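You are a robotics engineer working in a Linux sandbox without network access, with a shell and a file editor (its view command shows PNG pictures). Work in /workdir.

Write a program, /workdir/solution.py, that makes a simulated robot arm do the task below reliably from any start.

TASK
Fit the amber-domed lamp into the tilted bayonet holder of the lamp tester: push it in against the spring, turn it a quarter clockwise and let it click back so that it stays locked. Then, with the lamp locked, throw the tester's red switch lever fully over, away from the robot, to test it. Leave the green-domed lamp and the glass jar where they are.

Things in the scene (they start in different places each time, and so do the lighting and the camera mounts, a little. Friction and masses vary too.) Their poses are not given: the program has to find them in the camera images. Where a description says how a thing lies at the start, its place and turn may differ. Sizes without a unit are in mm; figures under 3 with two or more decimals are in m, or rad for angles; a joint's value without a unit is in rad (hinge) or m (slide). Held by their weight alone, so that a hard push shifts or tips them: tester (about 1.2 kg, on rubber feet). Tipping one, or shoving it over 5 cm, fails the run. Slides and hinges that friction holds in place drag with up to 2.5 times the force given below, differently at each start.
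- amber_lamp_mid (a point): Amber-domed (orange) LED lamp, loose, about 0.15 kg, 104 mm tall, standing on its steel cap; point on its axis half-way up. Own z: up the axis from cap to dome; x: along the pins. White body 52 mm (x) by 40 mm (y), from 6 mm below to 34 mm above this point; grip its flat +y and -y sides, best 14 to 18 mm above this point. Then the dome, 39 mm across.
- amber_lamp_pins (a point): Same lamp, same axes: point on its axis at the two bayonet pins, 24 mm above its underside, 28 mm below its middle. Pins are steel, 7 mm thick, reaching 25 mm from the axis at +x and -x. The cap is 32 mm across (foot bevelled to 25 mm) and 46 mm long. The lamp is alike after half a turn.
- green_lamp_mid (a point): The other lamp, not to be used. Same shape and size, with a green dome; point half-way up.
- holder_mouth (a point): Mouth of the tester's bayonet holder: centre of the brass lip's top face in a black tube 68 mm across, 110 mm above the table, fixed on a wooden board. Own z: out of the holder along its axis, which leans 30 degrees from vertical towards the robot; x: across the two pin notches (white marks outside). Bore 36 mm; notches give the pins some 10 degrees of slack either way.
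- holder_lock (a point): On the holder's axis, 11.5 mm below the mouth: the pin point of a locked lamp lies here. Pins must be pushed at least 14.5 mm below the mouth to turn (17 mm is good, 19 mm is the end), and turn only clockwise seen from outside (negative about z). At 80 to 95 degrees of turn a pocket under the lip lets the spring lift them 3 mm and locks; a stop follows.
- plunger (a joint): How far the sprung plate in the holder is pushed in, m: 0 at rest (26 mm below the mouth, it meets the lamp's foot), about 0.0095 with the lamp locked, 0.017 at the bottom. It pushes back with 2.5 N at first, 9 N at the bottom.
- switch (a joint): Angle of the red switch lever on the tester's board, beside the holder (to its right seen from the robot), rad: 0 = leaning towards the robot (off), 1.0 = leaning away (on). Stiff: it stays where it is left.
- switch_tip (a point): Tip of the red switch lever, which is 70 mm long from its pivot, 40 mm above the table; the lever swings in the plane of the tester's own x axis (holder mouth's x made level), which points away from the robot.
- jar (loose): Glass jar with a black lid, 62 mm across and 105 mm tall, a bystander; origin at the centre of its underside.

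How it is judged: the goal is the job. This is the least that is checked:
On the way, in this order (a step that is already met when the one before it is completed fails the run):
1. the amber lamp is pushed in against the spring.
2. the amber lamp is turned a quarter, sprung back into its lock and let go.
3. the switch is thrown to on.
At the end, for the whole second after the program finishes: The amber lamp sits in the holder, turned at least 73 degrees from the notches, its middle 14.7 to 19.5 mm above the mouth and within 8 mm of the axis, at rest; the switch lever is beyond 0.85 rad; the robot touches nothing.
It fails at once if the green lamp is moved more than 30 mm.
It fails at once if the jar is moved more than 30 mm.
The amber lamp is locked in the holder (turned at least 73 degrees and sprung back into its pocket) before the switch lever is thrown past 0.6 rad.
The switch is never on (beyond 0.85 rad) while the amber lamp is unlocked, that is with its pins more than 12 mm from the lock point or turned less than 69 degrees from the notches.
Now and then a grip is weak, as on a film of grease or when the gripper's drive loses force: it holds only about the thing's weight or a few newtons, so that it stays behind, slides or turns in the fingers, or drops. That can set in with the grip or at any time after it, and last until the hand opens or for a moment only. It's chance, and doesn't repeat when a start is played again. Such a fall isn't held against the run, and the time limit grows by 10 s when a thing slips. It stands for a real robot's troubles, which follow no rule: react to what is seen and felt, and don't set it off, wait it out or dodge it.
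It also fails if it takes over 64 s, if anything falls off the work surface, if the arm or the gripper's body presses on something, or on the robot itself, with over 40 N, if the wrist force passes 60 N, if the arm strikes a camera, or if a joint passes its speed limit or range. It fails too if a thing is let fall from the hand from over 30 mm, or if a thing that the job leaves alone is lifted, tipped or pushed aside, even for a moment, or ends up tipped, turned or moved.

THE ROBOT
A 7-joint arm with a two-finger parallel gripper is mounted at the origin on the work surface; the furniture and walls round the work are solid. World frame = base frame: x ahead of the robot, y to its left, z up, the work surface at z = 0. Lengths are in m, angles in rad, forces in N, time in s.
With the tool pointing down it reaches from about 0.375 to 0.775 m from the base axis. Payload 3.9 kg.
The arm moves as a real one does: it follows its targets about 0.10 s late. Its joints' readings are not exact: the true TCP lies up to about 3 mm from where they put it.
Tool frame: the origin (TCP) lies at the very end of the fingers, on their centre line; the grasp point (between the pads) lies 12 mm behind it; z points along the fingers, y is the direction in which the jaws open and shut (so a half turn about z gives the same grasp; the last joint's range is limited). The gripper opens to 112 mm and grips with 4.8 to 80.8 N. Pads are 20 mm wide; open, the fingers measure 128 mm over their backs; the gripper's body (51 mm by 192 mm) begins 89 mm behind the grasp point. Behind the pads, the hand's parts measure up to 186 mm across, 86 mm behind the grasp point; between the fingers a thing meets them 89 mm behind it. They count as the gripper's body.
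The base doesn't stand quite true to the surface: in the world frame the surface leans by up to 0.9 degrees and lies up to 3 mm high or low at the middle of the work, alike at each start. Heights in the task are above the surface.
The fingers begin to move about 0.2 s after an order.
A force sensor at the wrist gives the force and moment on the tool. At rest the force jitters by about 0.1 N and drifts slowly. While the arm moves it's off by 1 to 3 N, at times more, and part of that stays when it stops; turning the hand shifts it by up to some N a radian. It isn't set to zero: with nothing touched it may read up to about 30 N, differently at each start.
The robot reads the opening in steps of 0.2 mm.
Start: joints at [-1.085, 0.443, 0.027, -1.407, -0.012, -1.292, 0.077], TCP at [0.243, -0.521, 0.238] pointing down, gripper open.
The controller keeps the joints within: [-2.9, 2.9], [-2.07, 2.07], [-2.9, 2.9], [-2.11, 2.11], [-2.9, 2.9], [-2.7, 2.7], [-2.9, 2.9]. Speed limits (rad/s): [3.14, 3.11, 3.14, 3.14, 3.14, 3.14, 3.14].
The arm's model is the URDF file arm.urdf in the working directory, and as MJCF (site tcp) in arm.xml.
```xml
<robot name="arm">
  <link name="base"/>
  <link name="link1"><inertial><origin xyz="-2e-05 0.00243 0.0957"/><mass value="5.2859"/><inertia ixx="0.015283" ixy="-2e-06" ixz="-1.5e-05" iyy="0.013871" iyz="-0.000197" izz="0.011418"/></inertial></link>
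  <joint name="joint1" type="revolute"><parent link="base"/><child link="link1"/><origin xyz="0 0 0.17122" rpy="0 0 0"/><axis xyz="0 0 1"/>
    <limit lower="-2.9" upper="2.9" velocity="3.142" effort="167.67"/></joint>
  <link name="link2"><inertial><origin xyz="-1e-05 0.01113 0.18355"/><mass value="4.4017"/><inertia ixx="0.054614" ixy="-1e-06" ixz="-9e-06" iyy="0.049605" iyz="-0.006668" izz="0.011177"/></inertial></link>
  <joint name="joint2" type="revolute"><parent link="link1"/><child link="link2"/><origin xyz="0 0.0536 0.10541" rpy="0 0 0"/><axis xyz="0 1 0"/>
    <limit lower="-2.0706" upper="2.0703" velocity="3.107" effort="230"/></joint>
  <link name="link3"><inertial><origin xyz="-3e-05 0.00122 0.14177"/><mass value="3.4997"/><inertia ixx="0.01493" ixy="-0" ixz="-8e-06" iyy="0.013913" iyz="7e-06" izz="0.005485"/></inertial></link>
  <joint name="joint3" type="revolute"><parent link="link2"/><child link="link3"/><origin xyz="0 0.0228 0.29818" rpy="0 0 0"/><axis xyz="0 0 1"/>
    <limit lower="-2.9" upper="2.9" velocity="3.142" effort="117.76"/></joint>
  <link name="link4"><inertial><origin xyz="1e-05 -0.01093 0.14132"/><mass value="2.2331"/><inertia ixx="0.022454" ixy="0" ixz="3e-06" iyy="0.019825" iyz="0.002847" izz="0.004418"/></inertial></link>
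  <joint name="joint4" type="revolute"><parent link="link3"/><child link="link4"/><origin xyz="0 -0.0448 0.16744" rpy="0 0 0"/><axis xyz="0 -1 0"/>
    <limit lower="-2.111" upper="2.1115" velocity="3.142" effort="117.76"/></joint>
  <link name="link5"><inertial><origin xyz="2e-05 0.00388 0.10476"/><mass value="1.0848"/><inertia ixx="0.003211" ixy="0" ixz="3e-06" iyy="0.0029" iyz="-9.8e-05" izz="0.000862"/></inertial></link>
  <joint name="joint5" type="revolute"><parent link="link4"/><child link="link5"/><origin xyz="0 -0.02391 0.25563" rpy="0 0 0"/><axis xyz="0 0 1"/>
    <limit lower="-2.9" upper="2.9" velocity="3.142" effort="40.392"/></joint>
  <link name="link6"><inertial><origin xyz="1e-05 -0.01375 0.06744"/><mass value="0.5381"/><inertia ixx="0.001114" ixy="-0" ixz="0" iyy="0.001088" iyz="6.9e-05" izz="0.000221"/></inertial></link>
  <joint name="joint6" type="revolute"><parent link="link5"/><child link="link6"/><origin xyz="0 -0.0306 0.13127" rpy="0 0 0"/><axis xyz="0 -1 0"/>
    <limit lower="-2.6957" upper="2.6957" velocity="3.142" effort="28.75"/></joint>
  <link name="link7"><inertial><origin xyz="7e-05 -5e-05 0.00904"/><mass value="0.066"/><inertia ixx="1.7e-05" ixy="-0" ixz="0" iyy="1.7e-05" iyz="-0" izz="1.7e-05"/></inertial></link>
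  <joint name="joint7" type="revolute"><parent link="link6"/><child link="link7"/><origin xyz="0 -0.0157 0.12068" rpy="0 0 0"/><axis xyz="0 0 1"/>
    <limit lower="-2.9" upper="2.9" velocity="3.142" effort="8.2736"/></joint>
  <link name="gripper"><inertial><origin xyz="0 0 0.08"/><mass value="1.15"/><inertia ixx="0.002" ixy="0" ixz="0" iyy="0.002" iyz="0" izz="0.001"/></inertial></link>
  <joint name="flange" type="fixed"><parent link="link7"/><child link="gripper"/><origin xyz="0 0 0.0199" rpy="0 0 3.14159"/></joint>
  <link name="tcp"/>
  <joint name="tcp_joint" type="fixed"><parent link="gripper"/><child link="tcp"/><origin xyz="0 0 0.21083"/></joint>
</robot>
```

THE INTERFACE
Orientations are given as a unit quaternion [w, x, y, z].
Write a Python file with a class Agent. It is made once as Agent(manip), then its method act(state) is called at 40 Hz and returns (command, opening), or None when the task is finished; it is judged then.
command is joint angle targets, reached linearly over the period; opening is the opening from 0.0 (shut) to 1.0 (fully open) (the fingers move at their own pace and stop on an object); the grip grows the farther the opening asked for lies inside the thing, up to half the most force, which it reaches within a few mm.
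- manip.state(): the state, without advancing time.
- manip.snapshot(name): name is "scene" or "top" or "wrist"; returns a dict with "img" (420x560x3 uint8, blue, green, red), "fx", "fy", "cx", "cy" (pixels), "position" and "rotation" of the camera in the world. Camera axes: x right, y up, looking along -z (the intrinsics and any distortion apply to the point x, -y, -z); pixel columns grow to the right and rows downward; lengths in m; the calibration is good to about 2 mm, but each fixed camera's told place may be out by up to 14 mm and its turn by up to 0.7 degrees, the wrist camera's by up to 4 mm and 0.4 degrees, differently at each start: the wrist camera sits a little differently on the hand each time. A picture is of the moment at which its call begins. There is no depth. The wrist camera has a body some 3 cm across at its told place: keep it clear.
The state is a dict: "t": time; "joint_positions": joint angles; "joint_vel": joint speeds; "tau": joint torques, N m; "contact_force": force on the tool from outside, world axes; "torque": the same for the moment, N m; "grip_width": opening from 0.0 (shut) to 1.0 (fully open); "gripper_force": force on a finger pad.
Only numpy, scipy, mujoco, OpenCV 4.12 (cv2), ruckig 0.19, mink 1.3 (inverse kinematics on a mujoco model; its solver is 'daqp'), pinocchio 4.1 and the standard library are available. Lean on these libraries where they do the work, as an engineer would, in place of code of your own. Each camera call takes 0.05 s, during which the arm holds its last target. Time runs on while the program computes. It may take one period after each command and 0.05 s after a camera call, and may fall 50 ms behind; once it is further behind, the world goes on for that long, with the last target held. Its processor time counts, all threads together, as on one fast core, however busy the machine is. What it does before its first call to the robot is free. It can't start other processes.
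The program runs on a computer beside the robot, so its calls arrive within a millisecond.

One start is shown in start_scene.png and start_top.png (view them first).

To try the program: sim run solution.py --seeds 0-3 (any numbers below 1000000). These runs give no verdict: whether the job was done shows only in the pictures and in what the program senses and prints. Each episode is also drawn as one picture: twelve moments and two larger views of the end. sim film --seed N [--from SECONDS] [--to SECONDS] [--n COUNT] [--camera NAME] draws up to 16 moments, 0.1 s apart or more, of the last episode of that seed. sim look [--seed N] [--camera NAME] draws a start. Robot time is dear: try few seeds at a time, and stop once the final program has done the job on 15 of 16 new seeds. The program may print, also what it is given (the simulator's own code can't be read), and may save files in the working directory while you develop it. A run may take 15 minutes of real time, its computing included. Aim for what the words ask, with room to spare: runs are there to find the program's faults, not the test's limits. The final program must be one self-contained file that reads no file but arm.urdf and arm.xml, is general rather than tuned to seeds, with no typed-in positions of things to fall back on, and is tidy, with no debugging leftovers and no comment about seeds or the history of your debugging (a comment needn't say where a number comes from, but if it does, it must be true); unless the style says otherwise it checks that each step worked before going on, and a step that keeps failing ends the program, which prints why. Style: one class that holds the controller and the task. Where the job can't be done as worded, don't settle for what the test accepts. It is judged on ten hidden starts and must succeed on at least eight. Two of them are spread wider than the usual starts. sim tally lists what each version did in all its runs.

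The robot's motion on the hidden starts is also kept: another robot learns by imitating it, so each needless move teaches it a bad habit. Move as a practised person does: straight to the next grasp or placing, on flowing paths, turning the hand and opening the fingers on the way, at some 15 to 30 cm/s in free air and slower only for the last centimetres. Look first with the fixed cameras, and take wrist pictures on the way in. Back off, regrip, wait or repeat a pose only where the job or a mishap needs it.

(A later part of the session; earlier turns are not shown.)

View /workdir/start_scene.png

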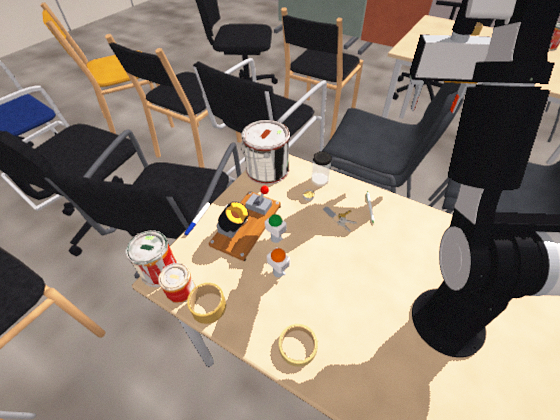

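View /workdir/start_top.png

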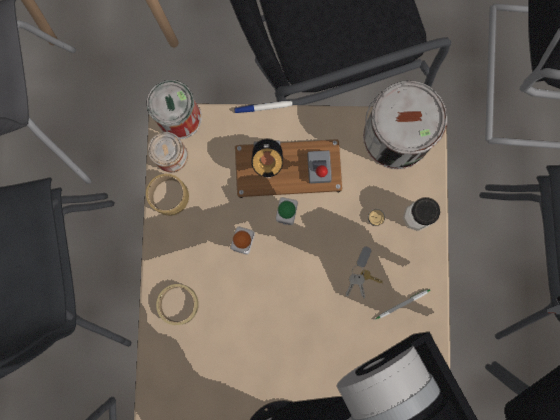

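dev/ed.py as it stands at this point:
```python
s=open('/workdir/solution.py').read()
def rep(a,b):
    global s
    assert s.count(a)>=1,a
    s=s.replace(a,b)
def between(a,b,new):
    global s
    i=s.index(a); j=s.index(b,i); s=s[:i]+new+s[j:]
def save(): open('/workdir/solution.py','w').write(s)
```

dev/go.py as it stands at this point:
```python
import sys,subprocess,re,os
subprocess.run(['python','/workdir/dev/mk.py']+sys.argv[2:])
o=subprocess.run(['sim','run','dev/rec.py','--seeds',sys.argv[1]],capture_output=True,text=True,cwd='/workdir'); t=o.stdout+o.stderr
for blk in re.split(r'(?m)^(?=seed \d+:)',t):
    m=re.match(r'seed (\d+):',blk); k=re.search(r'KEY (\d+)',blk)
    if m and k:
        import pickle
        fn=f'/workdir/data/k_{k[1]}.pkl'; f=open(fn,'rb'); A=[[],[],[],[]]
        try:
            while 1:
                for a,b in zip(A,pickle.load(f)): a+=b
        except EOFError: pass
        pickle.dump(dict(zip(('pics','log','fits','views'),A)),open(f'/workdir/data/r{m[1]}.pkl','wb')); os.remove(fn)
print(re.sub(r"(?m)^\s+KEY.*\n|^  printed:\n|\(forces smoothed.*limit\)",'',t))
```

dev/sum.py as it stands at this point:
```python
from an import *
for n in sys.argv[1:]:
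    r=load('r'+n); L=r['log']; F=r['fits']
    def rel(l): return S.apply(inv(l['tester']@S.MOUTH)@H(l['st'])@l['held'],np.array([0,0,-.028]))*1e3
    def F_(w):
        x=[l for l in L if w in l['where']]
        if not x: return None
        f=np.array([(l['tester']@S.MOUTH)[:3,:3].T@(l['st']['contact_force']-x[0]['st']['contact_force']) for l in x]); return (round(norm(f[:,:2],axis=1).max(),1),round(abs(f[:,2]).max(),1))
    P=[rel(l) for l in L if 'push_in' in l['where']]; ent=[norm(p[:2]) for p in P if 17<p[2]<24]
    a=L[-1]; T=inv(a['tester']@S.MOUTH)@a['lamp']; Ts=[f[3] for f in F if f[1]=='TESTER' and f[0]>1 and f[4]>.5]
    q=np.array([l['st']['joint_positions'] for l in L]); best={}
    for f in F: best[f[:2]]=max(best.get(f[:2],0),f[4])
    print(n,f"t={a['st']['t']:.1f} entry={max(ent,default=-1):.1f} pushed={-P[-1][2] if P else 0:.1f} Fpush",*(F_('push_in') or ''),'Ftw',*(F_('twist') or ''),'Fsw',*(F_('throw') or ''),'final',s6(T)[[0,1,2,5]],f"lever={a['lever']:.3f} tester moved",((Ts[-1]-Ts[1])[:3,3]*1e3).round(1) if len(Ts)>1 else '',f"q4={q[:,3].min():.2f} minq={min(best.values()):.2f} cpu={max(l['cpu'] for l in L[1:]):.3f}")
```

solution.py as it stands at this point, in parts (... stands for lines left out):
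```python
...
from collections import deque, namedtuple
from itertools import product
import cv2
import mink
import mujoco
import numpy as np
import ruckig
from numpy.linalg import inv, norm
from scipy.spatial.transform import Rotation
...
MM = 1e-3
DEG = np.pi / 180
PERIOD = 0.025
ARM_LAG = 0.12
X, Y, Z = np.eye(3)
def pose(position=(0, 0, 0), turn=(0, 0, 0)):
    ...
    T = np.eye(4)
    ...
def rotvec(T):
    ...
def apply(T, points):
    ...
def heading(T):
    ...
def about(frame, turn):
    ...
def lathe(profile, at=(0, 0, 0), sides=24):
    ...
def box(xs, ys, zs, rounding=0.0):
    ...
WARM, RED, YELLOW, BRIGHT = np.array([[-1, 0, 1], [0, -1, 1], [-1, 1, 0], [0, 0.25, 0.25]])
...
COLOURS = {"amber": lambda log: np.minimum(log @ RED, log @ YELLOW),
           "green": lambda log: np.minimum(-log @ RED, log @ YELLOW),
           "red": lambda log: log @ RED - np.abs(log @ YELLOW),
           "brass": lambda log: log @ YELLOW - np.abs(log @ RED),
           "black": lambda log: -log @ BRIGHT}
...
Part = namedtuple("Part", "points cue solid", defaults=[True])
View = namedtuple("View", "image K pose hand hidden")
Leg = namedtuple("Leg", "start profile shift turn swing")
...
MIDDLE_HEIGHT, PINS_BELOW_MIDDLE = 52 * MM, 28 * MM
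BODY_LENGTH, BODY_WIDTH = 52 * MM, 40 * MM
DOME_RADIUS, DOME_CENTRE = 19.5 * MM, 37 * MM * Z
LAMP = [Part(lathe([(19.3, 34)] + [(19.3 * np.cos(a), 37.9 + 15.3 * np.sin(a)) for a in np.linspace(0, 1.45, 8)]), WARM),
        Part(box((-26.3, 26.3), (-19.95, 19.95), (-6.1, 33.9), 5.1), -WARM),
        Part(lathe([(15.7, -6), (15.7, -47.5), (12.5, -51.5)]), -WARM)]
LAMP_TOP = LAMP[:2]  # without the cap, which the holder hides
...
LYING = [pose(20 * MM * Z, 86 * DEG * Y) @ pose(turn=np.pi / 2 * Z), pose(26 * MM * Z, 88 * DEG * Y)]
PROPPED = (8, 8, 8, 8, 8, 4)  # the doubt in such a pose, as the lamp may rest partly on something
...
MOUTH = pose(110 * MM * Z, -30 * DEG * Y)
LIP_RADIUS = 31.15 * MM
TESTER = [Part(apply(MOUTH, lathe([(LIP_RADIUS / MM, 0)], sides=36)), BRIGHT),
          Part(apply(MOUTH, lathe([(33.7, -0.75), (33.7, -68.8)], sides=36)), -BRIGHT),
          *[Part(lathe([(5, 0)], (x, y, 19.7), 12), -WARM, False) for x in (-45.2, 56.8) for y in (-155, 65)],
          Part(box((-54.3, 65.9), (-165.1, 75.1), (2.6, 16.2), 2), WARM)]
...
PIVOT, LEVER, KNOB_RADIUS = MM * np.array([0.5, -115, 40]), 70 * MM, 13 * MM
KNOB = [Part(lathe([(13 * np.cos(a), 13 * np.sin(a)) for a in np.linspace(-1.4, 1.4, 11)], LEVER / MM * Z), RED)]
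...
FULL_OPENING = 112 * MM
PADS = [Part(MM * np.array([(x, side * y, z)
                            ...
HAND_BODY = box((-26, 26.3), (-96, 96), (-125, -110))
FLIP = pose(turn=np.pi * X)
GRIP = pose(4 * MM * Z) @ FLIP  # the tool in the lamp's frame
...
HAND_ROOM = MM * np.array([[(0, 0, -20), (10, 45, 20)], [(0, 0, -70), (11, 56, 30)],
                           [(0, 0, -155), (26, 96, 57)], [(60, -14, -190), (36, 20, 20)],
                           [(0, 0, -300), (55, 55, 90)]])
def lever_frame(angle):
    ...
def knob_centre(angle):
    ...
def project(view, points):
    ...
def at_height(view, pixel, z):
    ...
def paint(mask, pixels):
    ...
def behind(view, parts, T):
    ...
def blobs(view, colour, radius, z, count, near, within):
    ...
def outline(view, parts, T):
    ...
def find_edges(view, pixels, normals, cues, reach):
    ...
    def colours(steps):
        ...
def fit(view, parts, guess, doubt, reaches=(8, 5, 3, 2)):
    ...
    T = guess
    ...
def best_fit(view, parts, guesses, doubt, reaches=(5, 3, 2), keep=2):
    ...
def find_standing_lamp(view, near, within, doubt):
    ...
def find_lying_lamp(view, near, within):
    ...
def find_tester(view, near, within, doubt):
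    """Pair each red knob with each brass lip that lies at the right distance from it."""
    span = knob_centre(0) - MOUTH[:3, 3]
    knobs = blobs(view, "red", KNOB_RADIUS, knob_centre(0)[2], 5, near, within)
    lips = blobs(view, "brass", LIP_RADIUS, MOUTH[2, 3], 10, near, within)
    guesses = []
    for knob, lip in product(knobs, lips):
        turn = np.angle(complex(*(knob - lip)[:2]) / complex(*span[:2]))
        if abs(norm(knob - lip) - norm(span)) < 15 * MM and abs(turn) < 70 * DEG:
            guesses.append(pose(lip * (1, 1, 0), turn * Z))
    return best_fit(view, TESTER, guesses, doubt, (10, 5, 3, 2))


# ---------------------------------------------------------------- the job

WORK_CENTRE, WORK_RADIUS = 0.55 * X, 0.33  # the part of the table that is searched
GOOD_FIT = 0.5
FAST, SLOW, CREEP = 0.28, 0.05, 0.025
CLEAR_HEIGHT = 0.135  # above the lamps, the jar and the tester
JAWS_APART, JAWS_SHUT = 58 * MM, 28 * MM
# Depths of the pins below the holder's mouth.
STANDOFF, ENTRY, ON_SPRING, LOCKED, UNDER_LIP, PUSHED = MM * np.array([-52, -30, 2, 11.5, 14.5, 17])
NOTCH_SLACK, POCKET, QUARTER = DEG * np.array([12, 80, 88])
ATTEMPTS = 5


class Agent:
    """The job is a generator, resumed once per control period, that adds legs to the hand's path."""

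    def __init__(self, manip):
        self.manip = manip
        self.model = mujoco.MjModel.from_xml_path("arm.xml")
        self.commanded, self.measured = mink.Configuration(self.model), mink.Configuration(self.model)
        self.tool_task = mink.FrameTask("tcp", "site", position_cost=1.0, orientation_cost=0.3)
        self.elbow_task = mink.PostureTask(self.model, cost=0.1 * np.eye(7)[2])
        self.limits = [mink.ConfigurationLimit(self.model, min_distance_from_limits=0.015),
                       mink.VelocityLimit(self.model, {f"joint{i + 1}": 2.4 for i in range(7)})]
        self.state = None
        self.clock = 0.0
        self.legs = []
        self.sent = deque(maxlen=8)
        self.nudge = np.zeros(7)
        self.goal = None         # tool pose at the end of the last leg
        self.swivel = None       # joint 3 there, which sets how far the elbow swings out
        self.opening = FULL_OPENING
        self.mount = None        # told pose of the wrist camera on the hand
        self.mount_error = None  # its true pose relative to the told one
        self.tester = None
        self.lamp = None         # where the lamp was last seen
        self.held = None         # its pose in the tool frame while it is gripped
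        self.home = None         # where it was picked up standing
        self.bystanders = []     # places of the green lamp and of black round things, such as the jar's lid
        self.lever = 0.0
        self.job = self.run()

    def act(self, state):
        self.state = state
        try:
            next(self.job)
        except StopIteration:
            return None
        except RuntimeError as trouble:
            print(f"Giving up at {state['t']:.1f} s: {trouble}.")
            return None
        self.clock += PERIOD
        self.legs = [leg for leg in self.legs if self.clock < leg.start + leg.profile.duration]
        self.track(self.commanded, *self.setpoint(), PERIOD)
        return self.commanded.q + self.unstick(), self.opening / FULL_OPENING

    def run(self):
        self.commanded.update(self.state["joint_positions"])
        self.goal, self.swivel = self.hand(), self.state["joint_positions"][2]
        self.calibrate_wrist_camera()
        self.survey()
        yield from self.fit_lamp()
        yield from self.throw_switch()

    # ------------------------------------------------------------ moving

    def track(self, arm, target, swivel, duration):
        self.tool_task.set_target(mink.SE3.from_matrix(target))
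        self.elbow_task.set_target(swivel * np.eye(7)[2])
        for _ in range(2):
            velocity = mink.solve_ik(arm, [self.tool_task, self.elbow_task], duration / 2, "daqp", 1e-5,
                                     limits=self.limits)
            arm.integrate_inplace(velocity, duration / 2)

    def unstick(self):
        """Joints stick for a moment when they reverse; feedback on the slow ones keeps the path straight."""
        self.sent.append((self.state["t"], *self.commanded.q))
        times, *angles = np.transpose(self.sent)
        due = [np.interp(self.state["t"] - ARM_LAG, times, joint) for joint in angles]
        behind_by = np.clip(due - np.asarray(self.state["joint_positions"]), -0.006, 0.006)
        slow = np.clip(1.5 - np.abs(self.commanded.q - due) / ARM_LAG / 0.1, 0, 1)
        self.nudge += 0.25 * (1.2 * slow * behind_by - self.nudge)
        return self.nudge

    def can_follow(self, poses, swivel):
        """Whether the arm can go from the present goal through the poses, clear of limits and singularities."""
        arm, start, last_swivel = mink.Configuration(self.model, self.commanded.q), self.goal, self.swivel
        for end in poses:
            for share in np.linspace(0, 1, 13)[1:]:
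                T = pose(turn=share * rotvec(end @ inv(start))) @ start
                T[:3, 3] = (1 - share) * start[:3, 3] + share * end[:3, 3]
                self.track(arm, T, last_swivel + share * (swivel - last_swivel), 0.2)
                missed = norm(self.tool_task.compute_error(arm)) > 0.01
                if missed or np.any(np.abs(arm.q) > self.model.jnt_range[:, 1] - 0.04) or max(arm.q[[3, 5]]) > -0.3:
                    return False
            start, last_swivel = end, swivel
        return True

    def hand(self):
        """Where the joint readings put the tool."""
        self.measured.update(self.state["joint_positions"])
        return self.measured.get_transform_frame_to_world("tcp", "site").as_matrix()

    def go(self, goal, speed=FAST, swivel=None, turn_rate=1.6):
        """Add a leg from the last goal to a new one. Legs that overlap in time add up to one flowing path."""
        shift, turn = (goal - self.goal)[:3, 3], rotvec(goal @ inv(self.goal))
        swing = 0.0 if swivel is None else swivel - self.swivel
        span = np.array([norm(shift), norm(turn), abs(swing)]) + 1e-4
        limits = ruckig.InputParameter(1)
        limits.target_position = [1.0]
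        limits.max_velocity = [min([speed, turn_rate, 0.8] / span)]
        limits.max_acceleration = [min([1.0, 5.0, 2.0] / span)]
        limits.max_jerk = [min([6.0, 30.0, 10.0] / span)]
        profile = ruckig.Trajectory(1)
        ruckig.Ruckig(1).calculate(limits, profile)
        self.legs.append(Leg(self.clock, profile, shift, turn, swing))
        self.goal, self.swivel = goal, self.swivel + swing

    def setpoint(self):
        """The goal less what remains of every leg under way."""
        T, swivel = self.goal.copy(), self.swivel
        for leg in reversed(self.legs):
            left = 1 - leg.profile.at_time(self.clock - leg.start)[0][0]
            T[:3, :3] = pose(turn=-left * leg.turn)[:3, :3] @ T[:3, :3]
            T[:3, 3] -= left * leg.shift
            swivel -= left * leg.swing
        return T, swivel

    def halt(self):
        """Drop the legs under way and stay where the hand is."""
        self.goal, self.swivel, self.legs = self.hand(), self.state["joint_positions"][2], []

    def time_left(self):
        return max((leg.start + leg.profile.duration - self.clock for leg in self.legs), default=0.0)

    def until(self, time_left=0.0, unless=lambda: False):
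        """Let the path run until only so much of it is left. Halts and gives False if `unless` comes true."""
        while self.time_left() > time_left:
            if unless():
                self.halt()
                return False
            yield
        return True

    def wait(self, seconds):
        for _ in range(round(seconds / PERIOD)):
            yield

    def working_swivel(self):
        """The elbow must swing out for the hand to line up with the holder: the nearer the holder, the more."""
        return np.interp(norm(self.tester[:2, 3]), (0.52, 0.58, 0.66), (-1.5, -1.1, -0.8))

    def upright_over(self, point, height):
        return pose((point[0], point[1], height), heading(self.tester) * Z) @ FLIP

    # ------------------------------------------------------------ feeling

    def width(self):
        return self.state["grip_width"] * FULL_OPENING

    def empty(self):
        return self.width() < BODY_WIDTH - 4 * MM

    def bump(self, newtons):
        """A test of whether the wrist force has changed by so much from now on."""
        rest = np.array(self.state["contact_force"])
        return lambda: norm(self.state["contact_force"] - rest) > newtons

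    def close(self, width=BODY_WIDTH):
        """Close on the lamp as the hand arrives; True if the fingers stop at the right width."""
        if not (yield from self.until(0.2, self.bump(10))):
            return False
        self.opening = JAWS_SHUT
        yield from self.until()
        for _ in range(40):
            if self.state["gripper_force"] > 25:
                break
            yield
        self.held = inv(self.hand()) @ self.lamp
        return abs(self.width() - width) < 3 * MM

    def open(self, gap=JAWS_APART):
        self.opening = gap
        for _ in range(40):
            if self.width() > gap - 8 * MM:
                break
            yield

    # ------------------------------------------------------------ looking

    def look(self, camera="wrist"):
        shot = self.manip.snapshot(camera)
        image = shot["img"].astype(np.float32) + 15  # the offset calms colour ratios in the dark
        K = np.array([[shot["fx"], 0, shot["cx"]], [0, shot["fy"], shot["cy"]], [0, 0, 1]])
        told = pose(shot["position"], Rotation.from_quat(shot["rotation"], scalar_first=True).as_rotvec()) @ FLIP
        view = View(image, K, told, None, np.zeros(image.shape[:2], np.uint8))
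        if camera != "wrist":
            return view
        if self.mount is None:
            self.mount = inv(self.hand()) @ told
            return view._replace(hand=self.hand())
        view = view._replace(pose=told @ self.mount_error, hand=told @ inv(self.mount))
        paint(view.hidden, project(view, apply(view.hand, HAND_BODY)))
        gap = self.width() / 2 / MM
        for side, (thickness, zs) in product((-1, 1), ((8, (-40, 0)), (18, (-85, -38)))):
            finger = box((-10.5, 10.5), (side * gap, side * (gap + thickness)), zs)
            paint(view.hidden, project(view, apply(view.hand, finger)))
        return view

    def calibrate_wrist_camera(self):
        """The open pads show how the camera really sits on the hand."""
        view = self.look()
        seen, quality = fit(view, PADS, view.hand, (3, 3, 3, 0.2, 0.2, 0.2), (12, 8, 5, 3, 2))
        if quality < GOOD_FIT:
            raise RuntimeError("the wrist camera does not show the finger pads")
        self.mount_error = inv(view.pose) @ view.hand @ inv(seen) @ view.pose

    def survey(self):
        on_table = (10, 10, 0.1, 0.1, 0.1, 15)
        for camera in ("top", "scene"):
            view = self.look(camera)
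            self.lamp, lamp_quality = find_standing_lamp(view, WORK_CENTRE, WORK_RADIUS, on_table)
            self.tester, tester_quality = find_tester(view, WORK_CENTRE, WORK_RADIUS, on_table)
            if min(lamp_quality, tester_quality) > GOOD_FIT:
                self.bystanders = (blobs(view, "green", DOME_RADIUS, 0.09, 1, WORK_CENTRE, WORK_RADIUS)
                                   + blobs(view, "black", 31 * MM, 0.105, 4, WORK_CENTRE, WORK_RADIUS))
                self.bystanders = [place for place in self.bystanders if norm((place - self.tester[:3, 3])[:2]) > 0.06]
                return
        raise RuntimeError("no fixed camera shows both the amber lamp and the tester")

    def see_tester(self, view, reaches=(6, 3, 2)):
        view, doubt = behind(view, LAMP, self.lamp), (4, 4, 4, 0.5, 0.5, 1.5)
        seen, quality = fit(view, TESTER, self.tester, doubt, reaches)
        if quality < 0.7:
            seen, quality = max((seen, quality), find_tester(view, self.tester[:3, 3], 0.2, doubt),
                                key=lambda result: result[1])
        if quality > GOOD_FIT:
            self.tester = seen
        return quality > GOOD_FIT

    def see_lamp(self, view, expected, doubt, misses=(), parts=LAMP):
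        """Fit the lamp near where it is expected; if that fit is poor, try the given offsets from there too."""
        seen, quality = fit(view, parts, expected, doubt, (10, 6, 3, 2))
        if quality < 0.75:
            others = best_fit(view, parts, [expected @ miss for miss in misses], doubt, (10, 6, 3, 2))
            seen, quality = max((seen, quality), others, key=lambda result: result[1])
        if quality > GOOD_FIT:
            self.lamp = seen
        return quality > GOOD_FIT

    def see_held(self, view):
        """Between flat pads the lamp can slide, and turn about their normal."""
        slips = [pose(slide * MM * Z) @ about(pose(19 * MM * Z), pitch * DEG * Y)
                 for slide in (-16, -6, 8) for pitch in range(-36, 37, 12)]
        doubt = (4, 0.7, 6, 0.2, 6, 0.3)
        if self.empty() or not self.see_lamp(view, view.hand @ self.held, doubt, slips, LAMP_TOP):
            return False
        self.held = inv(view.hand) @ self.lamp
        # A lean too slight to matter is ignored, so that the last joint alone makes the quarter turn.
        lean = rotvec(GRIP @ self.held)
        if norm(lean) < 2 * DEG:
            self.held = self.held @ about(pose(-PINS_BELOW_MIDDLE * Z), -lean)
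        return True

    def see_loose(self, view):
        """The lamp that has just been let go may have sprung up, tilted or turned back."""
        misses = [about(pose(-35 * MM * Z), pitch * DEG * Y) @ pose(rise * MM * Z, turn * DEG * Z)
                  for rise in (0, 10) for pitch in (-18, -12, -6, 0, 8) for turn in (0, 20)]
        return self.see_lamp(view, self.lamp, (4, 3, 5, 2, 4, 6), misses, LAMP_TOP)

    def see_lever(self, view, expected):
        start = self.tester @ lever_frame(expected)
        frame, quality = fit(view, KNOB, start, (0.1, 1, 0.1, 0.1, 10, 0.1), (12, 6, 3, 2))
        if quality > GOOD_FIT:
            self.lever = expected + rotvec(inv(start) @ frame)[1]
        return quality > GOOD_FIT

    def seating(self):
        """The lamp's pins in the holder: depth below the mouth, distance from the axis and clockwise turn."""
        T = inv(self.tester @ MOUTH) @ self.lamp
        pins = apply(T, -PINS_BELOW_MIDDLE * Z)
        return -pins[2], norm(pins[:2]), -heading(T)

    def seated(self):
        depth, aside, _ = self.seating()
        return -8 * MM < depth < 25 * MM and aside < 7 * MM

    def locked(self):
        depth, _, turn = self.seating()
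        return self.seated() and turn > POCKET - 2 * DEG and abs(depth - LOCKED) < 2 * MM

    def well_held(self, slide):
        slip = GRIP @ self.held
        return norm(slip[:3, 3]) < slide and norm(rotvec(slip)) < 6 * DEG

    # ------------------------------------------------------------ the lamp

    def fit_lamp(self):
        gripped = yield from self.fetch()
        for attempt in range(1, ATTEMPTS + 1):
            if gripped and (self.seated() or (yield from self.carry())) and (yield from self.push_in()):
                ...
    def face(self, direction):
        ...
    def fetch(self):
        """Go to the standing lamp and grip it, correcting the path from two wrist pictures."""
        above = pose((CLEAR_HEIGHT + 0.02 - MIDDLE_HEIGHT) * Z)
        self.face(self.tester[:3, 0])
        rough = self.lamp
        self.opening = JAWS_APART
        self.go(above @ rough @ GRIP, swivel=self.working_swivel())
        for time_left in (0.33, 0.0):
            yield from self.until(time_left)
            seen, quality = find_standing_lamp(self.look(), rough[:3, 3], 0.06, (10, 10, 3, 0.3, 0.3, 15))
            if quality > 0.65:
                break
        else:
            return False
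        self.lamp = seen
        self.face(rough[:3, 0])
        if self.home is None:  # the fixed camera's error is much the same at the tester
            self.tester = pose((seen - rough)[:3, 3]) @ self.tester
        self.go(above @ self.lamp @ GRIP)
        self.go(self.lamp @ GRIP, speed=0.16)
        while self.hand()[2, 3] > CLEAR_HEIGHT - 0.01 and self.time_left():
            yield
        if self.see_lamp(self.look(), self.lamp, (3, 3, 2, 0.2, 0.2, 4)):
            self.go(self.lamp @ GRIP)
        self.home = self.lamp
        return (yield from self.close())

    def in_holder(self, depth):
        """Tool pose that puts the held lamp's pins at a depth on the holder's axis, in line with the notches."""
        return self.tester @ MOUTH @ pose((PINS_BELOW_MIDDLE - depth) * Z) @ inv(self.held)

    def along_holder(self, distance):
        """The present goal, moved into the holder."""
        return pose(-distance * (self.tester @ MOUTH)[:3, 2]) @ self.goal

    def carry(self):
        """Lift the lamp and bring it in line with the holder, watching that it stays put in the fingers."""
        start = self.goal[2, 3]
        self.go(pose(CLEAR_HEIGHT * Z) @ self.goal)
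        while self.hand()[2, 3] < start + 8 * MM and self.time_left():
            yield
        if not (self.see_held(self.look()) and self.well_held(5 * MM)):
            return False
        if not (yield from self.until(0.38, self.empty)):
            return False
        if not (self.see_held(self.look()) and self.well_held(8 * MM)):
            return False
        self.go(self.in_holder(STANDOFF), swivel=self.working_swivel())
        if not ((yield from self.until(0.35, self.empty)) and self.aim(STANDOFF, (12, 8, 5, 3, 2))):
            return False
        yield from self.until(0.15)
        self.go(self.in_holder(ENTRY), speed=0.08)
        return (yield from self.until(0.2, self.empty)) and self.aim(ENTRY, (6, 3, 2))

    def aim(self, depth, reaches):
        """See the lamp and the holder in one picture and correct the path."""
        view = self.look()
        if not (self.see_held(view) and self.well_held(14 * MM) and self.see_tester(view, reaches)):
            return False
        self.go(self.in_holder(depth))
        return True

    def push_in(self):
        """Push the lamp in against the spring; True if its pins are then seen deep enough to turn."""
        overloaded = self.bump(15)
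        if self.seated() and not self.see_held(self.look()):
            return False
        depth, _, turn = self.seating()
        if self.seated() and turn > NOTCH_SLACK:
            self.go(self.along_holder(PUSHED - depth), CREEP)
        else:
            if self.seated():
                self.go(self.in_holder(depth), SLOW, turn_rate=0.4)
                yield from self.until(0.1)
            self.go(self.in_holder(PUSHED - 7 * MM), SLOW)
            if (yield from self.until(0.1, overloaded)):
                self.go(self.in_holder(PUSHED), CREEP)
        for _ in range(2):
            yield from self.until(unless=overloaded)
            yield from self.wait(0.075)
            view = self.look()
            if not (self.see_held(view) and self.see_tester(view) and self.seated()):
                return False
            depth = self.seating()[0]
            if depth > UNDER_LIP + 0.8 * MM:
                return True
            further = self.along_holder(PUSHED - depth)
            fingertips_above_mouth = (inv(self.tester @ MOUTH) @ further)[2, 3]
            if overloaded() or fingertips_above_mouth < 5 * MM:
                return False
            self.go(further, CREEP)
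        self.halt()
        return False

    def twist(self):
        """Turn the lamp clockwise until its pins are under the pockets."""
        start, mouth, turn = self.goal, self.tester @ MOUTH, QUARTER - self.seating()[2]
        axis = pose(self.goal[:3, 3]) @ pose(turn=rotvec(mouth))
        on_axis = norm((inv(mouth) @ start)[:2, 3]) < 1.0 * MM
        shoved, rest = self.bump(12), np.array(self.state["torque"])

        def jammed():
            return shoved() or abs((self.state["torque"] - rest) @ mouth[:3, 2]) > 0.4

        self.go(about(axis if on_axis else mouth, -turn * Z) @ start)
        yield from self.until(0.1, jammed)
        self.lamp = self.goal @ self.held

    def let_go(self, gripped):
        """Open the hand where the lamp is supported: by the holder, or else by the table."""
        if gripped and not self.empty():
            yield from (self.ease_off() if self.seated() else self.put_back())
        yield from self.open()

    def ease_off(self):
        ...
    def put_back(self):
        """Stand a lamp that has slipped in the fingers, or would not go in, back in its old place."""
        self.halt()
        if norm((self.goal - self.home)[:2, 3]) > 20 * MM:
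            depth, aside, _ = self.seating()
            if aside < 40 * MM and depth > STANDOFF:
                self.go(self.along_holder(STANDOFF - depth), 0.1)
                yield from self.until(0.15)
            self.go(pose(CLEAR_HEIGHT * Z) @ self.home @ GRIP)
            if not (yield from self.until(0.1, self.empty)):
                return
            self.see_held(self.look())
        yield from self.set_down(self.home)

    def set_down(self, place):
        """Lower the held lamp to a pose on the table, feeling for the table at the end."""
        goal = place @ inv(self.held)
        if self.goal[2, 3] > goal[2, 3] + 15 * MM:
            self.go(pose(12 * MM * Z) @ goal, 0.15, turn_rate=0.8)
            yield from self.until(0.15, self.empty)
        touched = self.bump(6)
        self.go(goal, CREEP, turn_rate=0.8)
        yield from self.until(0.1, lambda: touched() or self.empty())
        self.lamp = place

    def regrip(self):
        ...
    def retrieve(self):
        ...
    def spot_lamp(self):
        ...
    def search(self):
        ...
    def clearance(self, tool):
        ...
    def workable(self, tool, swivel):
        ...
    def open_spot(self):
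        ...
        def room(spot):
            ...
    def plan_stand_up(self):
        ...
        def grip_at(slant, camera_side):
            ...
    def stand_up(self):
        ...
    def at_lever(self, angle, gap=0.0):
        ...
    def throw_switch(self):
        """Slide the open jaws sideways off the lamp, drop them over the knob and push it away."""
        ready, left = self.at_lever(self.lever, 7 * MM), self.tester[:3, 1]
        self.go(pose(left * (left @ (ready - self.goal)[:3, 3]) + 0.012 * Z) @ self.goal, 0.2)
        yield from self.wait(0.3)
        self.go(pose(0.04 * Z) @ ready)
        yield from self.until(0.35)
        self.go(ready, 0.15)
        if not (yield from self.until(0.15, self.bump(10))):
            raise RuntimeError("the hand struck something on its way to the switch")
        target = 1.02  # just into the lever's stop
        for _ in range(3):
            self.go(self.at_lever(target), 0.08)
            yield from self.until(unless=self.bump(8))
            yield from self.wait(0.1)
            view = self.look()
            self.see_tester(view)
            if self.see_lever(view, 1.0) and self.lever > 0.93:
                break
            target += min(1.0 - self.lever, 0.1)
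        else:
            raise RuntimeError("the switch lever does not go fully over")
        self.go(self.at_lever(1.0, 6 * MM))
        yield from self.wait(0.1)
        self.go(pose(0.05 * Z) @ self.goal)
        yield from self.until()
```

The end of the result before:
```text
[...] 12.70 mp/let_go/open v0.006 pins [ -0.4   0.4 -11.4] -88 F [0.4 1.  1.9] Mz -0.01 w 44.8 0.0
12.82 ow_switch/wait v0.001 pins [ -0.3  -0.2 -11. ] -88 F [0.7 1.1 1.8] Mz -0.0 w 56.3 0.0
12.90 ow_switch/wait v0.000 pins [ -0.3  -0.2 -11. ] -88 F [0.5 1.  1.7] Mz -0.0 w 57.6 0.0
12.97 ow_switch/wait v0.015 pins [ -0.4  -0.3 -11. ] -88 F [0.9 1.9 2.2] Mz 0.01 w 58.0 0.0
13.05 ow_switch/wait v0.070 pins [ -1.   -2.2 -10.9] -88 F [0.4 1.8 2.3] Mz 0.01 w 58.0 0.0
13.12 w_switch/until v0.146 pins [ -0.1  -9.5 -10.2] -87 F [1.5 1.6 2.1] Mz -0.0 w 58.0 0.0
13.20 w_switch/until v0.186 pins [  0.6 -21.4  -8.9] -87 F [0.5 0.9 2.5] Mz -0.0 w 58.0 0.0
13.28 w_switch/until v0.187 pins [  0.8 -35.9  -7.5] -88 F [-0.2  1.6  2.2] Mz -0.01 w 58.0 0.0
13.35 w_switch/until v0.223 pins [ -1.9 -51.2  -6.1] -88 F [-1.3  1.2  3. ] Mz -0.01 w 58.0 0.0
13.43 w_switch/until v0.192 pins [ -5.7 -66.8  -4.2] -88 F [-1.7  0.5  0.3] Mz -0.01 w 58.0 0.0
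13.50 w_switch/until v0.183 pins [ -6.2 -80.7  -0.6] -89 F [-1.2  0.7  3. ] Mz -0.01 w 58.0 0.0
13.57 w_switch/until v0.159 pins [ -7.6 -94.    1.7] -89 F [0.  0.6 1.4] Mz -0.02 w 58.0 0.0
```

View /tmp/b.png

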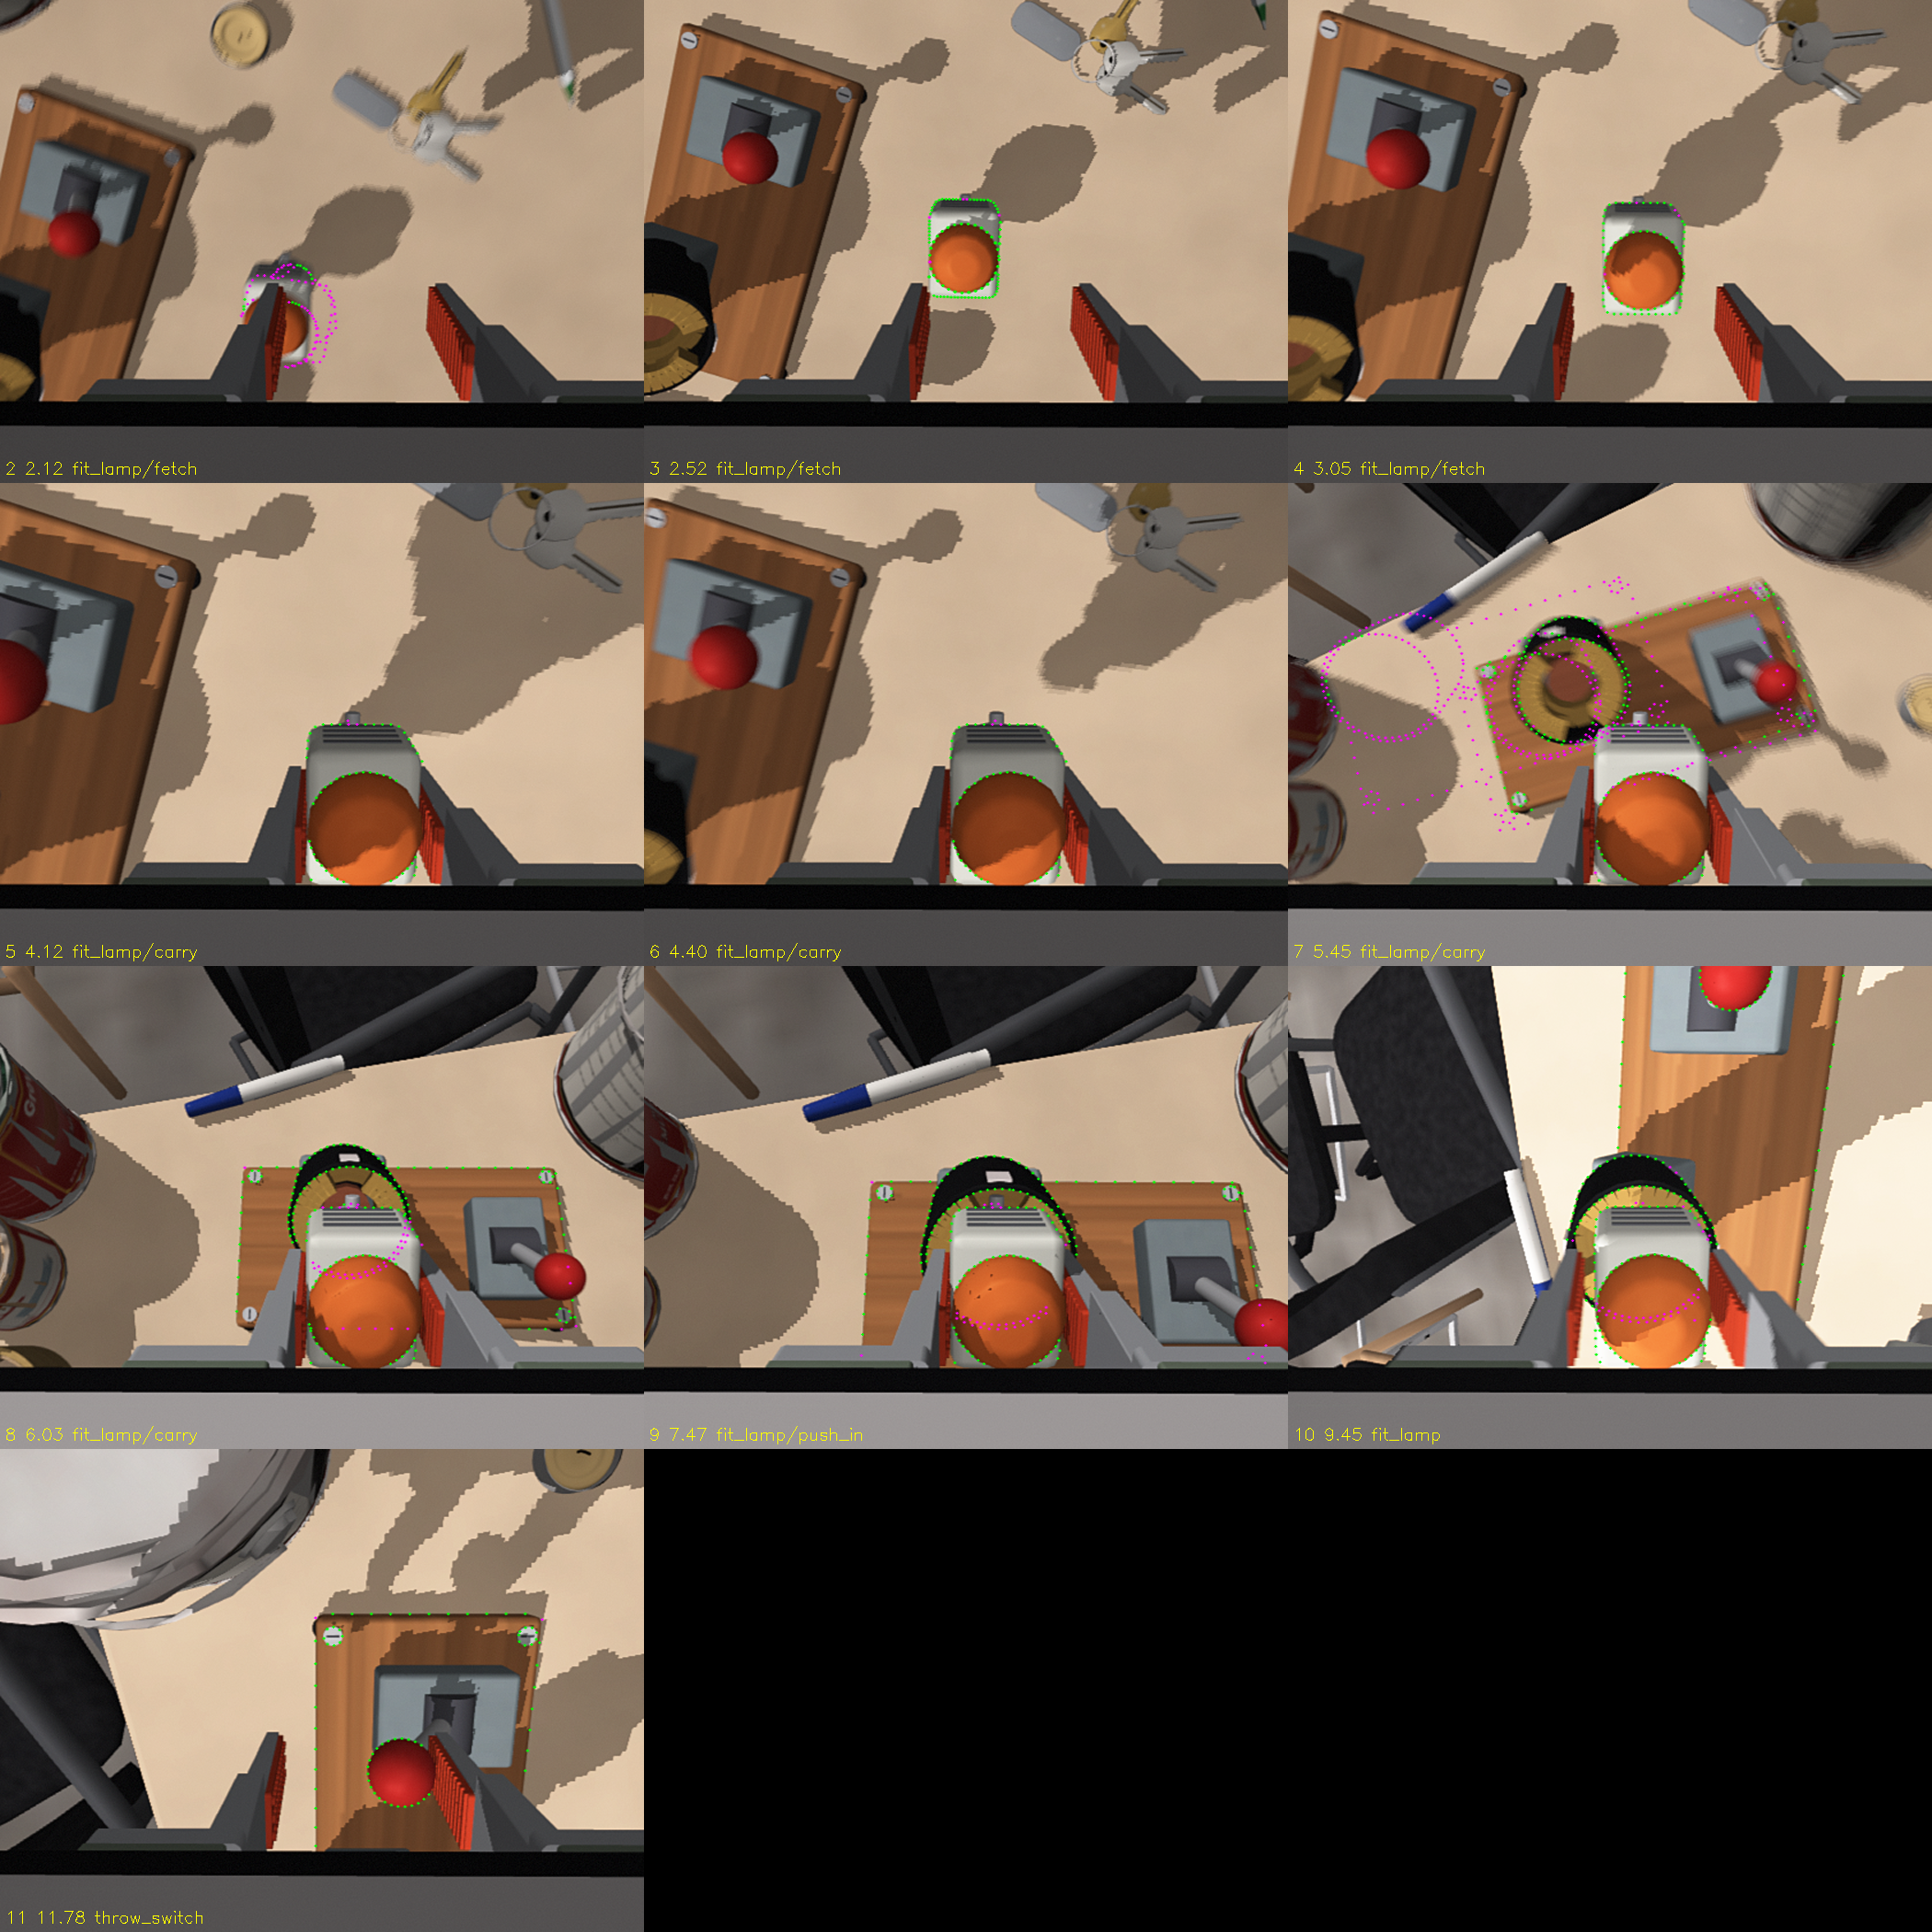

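```bash
cd /workdir/dev; python - <<'E'
from ed import *
rep('''        for time_left in (0.33, 0.0):
            yield from self.until(time_left)
            seen,''','''        for time_left in (0.33, 0.0):
            yield from self.until(time_left)
            while self.time_left() > 0.05 and (inv(self.hand()) @ rough)[0, 3] < -15 * MM:  # behind the fingers
                yield
            seen,''')
between("    def carry(","    def push_in(",'''    def carry(self):
        """Lift the lamp and bring it in line with the holder, watching that it stays put in the fingers."""
        start = self.goal
        self.go(pose(20 * MM * Z) @ start, 0.1)
        yield from self.until(0.15)
        if not self.still_held(self.look(), 3.5 * MM):
            return False
        self.go(pose(CLEAR_HEIGHT * Z) @ start)
        if not ((yield from self.until(0.38, self.empty)) and self.still_held(self.look(), 8 * MM)):
            return False
        self.go(self.in_holder(STANDOFF), swivel=self.working_swivel())
        if not (yield from self.aim(STANDOFF, 0.33, (12, 8, 5, 3, 2))):
            return False
        yield from self.until(0.15)
        self.go(self.in_holder(ENTRY), speed=0.08)
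        return (yield from self.aim(ENTRY, 0.2, (6, 3, 2)))

    def aim(self, depth, time_left, reaches):
        """Near the end of a leg, see the lamp and the holder in one picture and correct the path."""
        for left in (time_left, 0.0):
            if not (yield from self.until(left, self.empty)):
                return False
            view = self.look()
            if not self.still_held(view, 14 * MM):
                return False
            if self.see_tester(view, reaches):
                self.go(self.in_holder(depth))
                return True
        return False

''')
between("    def well_held(","    # ------------------------------------------------------------ the lamp",'''    def still_held(self, view, slide):
        """Whether the lamp is seen in the fingers, nearly straight and within `slide` of the intended grip."""
        if not self.see_held(view):
            return False
        slip = GRIP @ self.held
        return norm(slip[:3, 3]) < slide and norm(rotvec(slip)) < 6 * DEG

''')
between("    def twist(","    def let_go(",'''    def twist(self):
        """Turn the lamp clockwise until its pins are under the pockets."""
        axis = self.tester @ MOUTH
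        if norm((inv(axis) @ self.goal)[:2, 3]) < 1 * MM:  # within the bore's play, turn about the tool's own axis
            axis[:3, 3] = self.goal[:3, 3]
        shoved, moments = self.bump(12), deque(maxlen=10)

        def jammed():
            moments.append(axis[:3, 2] @ self.state["torque"])  # the reading drifts as the hand turns
            return shoved() or abs(moments[-1] - moments[0]) > 0.25

        self.go(about(axis, (self.seating()[2] - QUARTER) * Z) @ self.goal)
        yield from self.until(0.1, jammed)
        self.lamp = self.goal @ self.held

''')
rep('''        self.halt()
        if norm((self.goal - self.home)[:2, 3]) > 20 * MM:
            depth,''','''        if norm((self.goal - self.home)[:2, 3]) > 20 * MM:
            self.lamp = self.goal @ self.held
            depth,''')
rep('''        if self.goal[2, 3] > goal[2, 3] + 15 * MM:''','''        if self.goal[2, 3] > goal[2, 3] + 22 * MM:''')
rep("touched = self.bump(6)","touched = self.bump(8)")
rep('''            yield from self.until(unless=self.bump(8))
''','''            arrived = yield from self.until(unless=self.bump(12))
''')
rep('''            if self.see_lever(view, 1.0) and self.lever > 0.93:
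                break
            target += min(1.0 - self.lever, 0.1)
''','''            seen = self.see_lever(view, 1.0)
            if seen and self.lever > 0.93:
                break
            if seen and arrived:
                target += min(1.0 - self.lever, 0.1)
''')
save()
E
cd ..; cat > dev/m_c.py <<'E'
# staged: the lamp stays behind at the first lift; drops out at the second carry
_act=Agent.act; _n=dict(t=None,t2=None)
def act(self,st):
    r=_act(self,st)
    if r is None: return r
    w=self.log[-1]['where']
    if _n['t'] is None and 'carry' in w: _n['t']=st['t']
    if _n['t'] is not None and st['t']-_n['t']<0.7 and self.opening<0.04: return r[0],40.8/112
    if _n['t2'] is None and _n['t'] and st['t']>_n['t']+1.5 and 'aim' in w and self.time_left()<0.95: _n['t2']=st['t']
    if _n['t2'] is not None and st['t']-_n['t2']<0.15: return r[0],0.45
    return r
Agent.act=act
E
python dev/go.py 15-17 dev/m_c.py; python dev/sum.py 15 16 17
```

```text
seed 15: ran (12.18 s, 0.26 s of it while the program computed)
  peaks : {'wrist_N': 20.75, 'joint_speed': 0.41}
    The lamp is not locked at 5.5 s; taking hold of it again.
    The lamp is not locked at 8.7 s; taking hold of it again.
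    Giving up at 10.7 s: the fallen lamp lies out of the hand's reach.
seed 16: ran (13.24 s, 0.34 s of it while the program computed)
  peaks : {'wrist_N': 23.03, 'joint_speed': 0.4}
    The lamp is not locked at 5.7 s; taking hold of it again.
    The lamp is not locked at 8.9 s; taking hold of it again.
    Giving up at 11.8 s: the fallen lamp lies out of the hand's reach.
seed 17: ran (11.57 s, 0.27 s of it while the program computed)
  peaks : {'wrist_N': 15.68, 'joint_speed': 0.37}
    The lamp is not locked at 5.0 s; taking hold of it again.
    The lamp is not locked at 8.2 s; taking hold of it again.
    Giving up at 10.1 s: the fallen lamp lies out of the hand's reach.
seed 15 drawn, picture: /workdir/pics/film_39_15.png
seed 16 drawn, picture: /workdir/pics/film_39_16.png
seed 17 drawn, picture: /workdir/pics/film_39_17.png
3 run

15 t=10.7 entry=-1.0 pushed=0.0 Fpush Ftw Fsw final [  53.  -227.7 -130.6   42.9] lever=0.000 tester moved  q4=-1.76 minq=0.16 cpu=0.171
16 t=11.8 entry=-1.0 pushed=0.0 Fpush Ftw Fsw final [-126.1   11.5  -27.4    0.8] lever=0.000 tester moved  q4=-1.99 minq=0.43 cpu=0.172
17 t=10.1 entry=-1.0 pushed=0.0 Fpush Ftw Fsw final [-139.3  -66.5  -23.4  109.6] lever=0.000 tester moved  q4=-1.85 minq=0.16 cpu=0.179
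```

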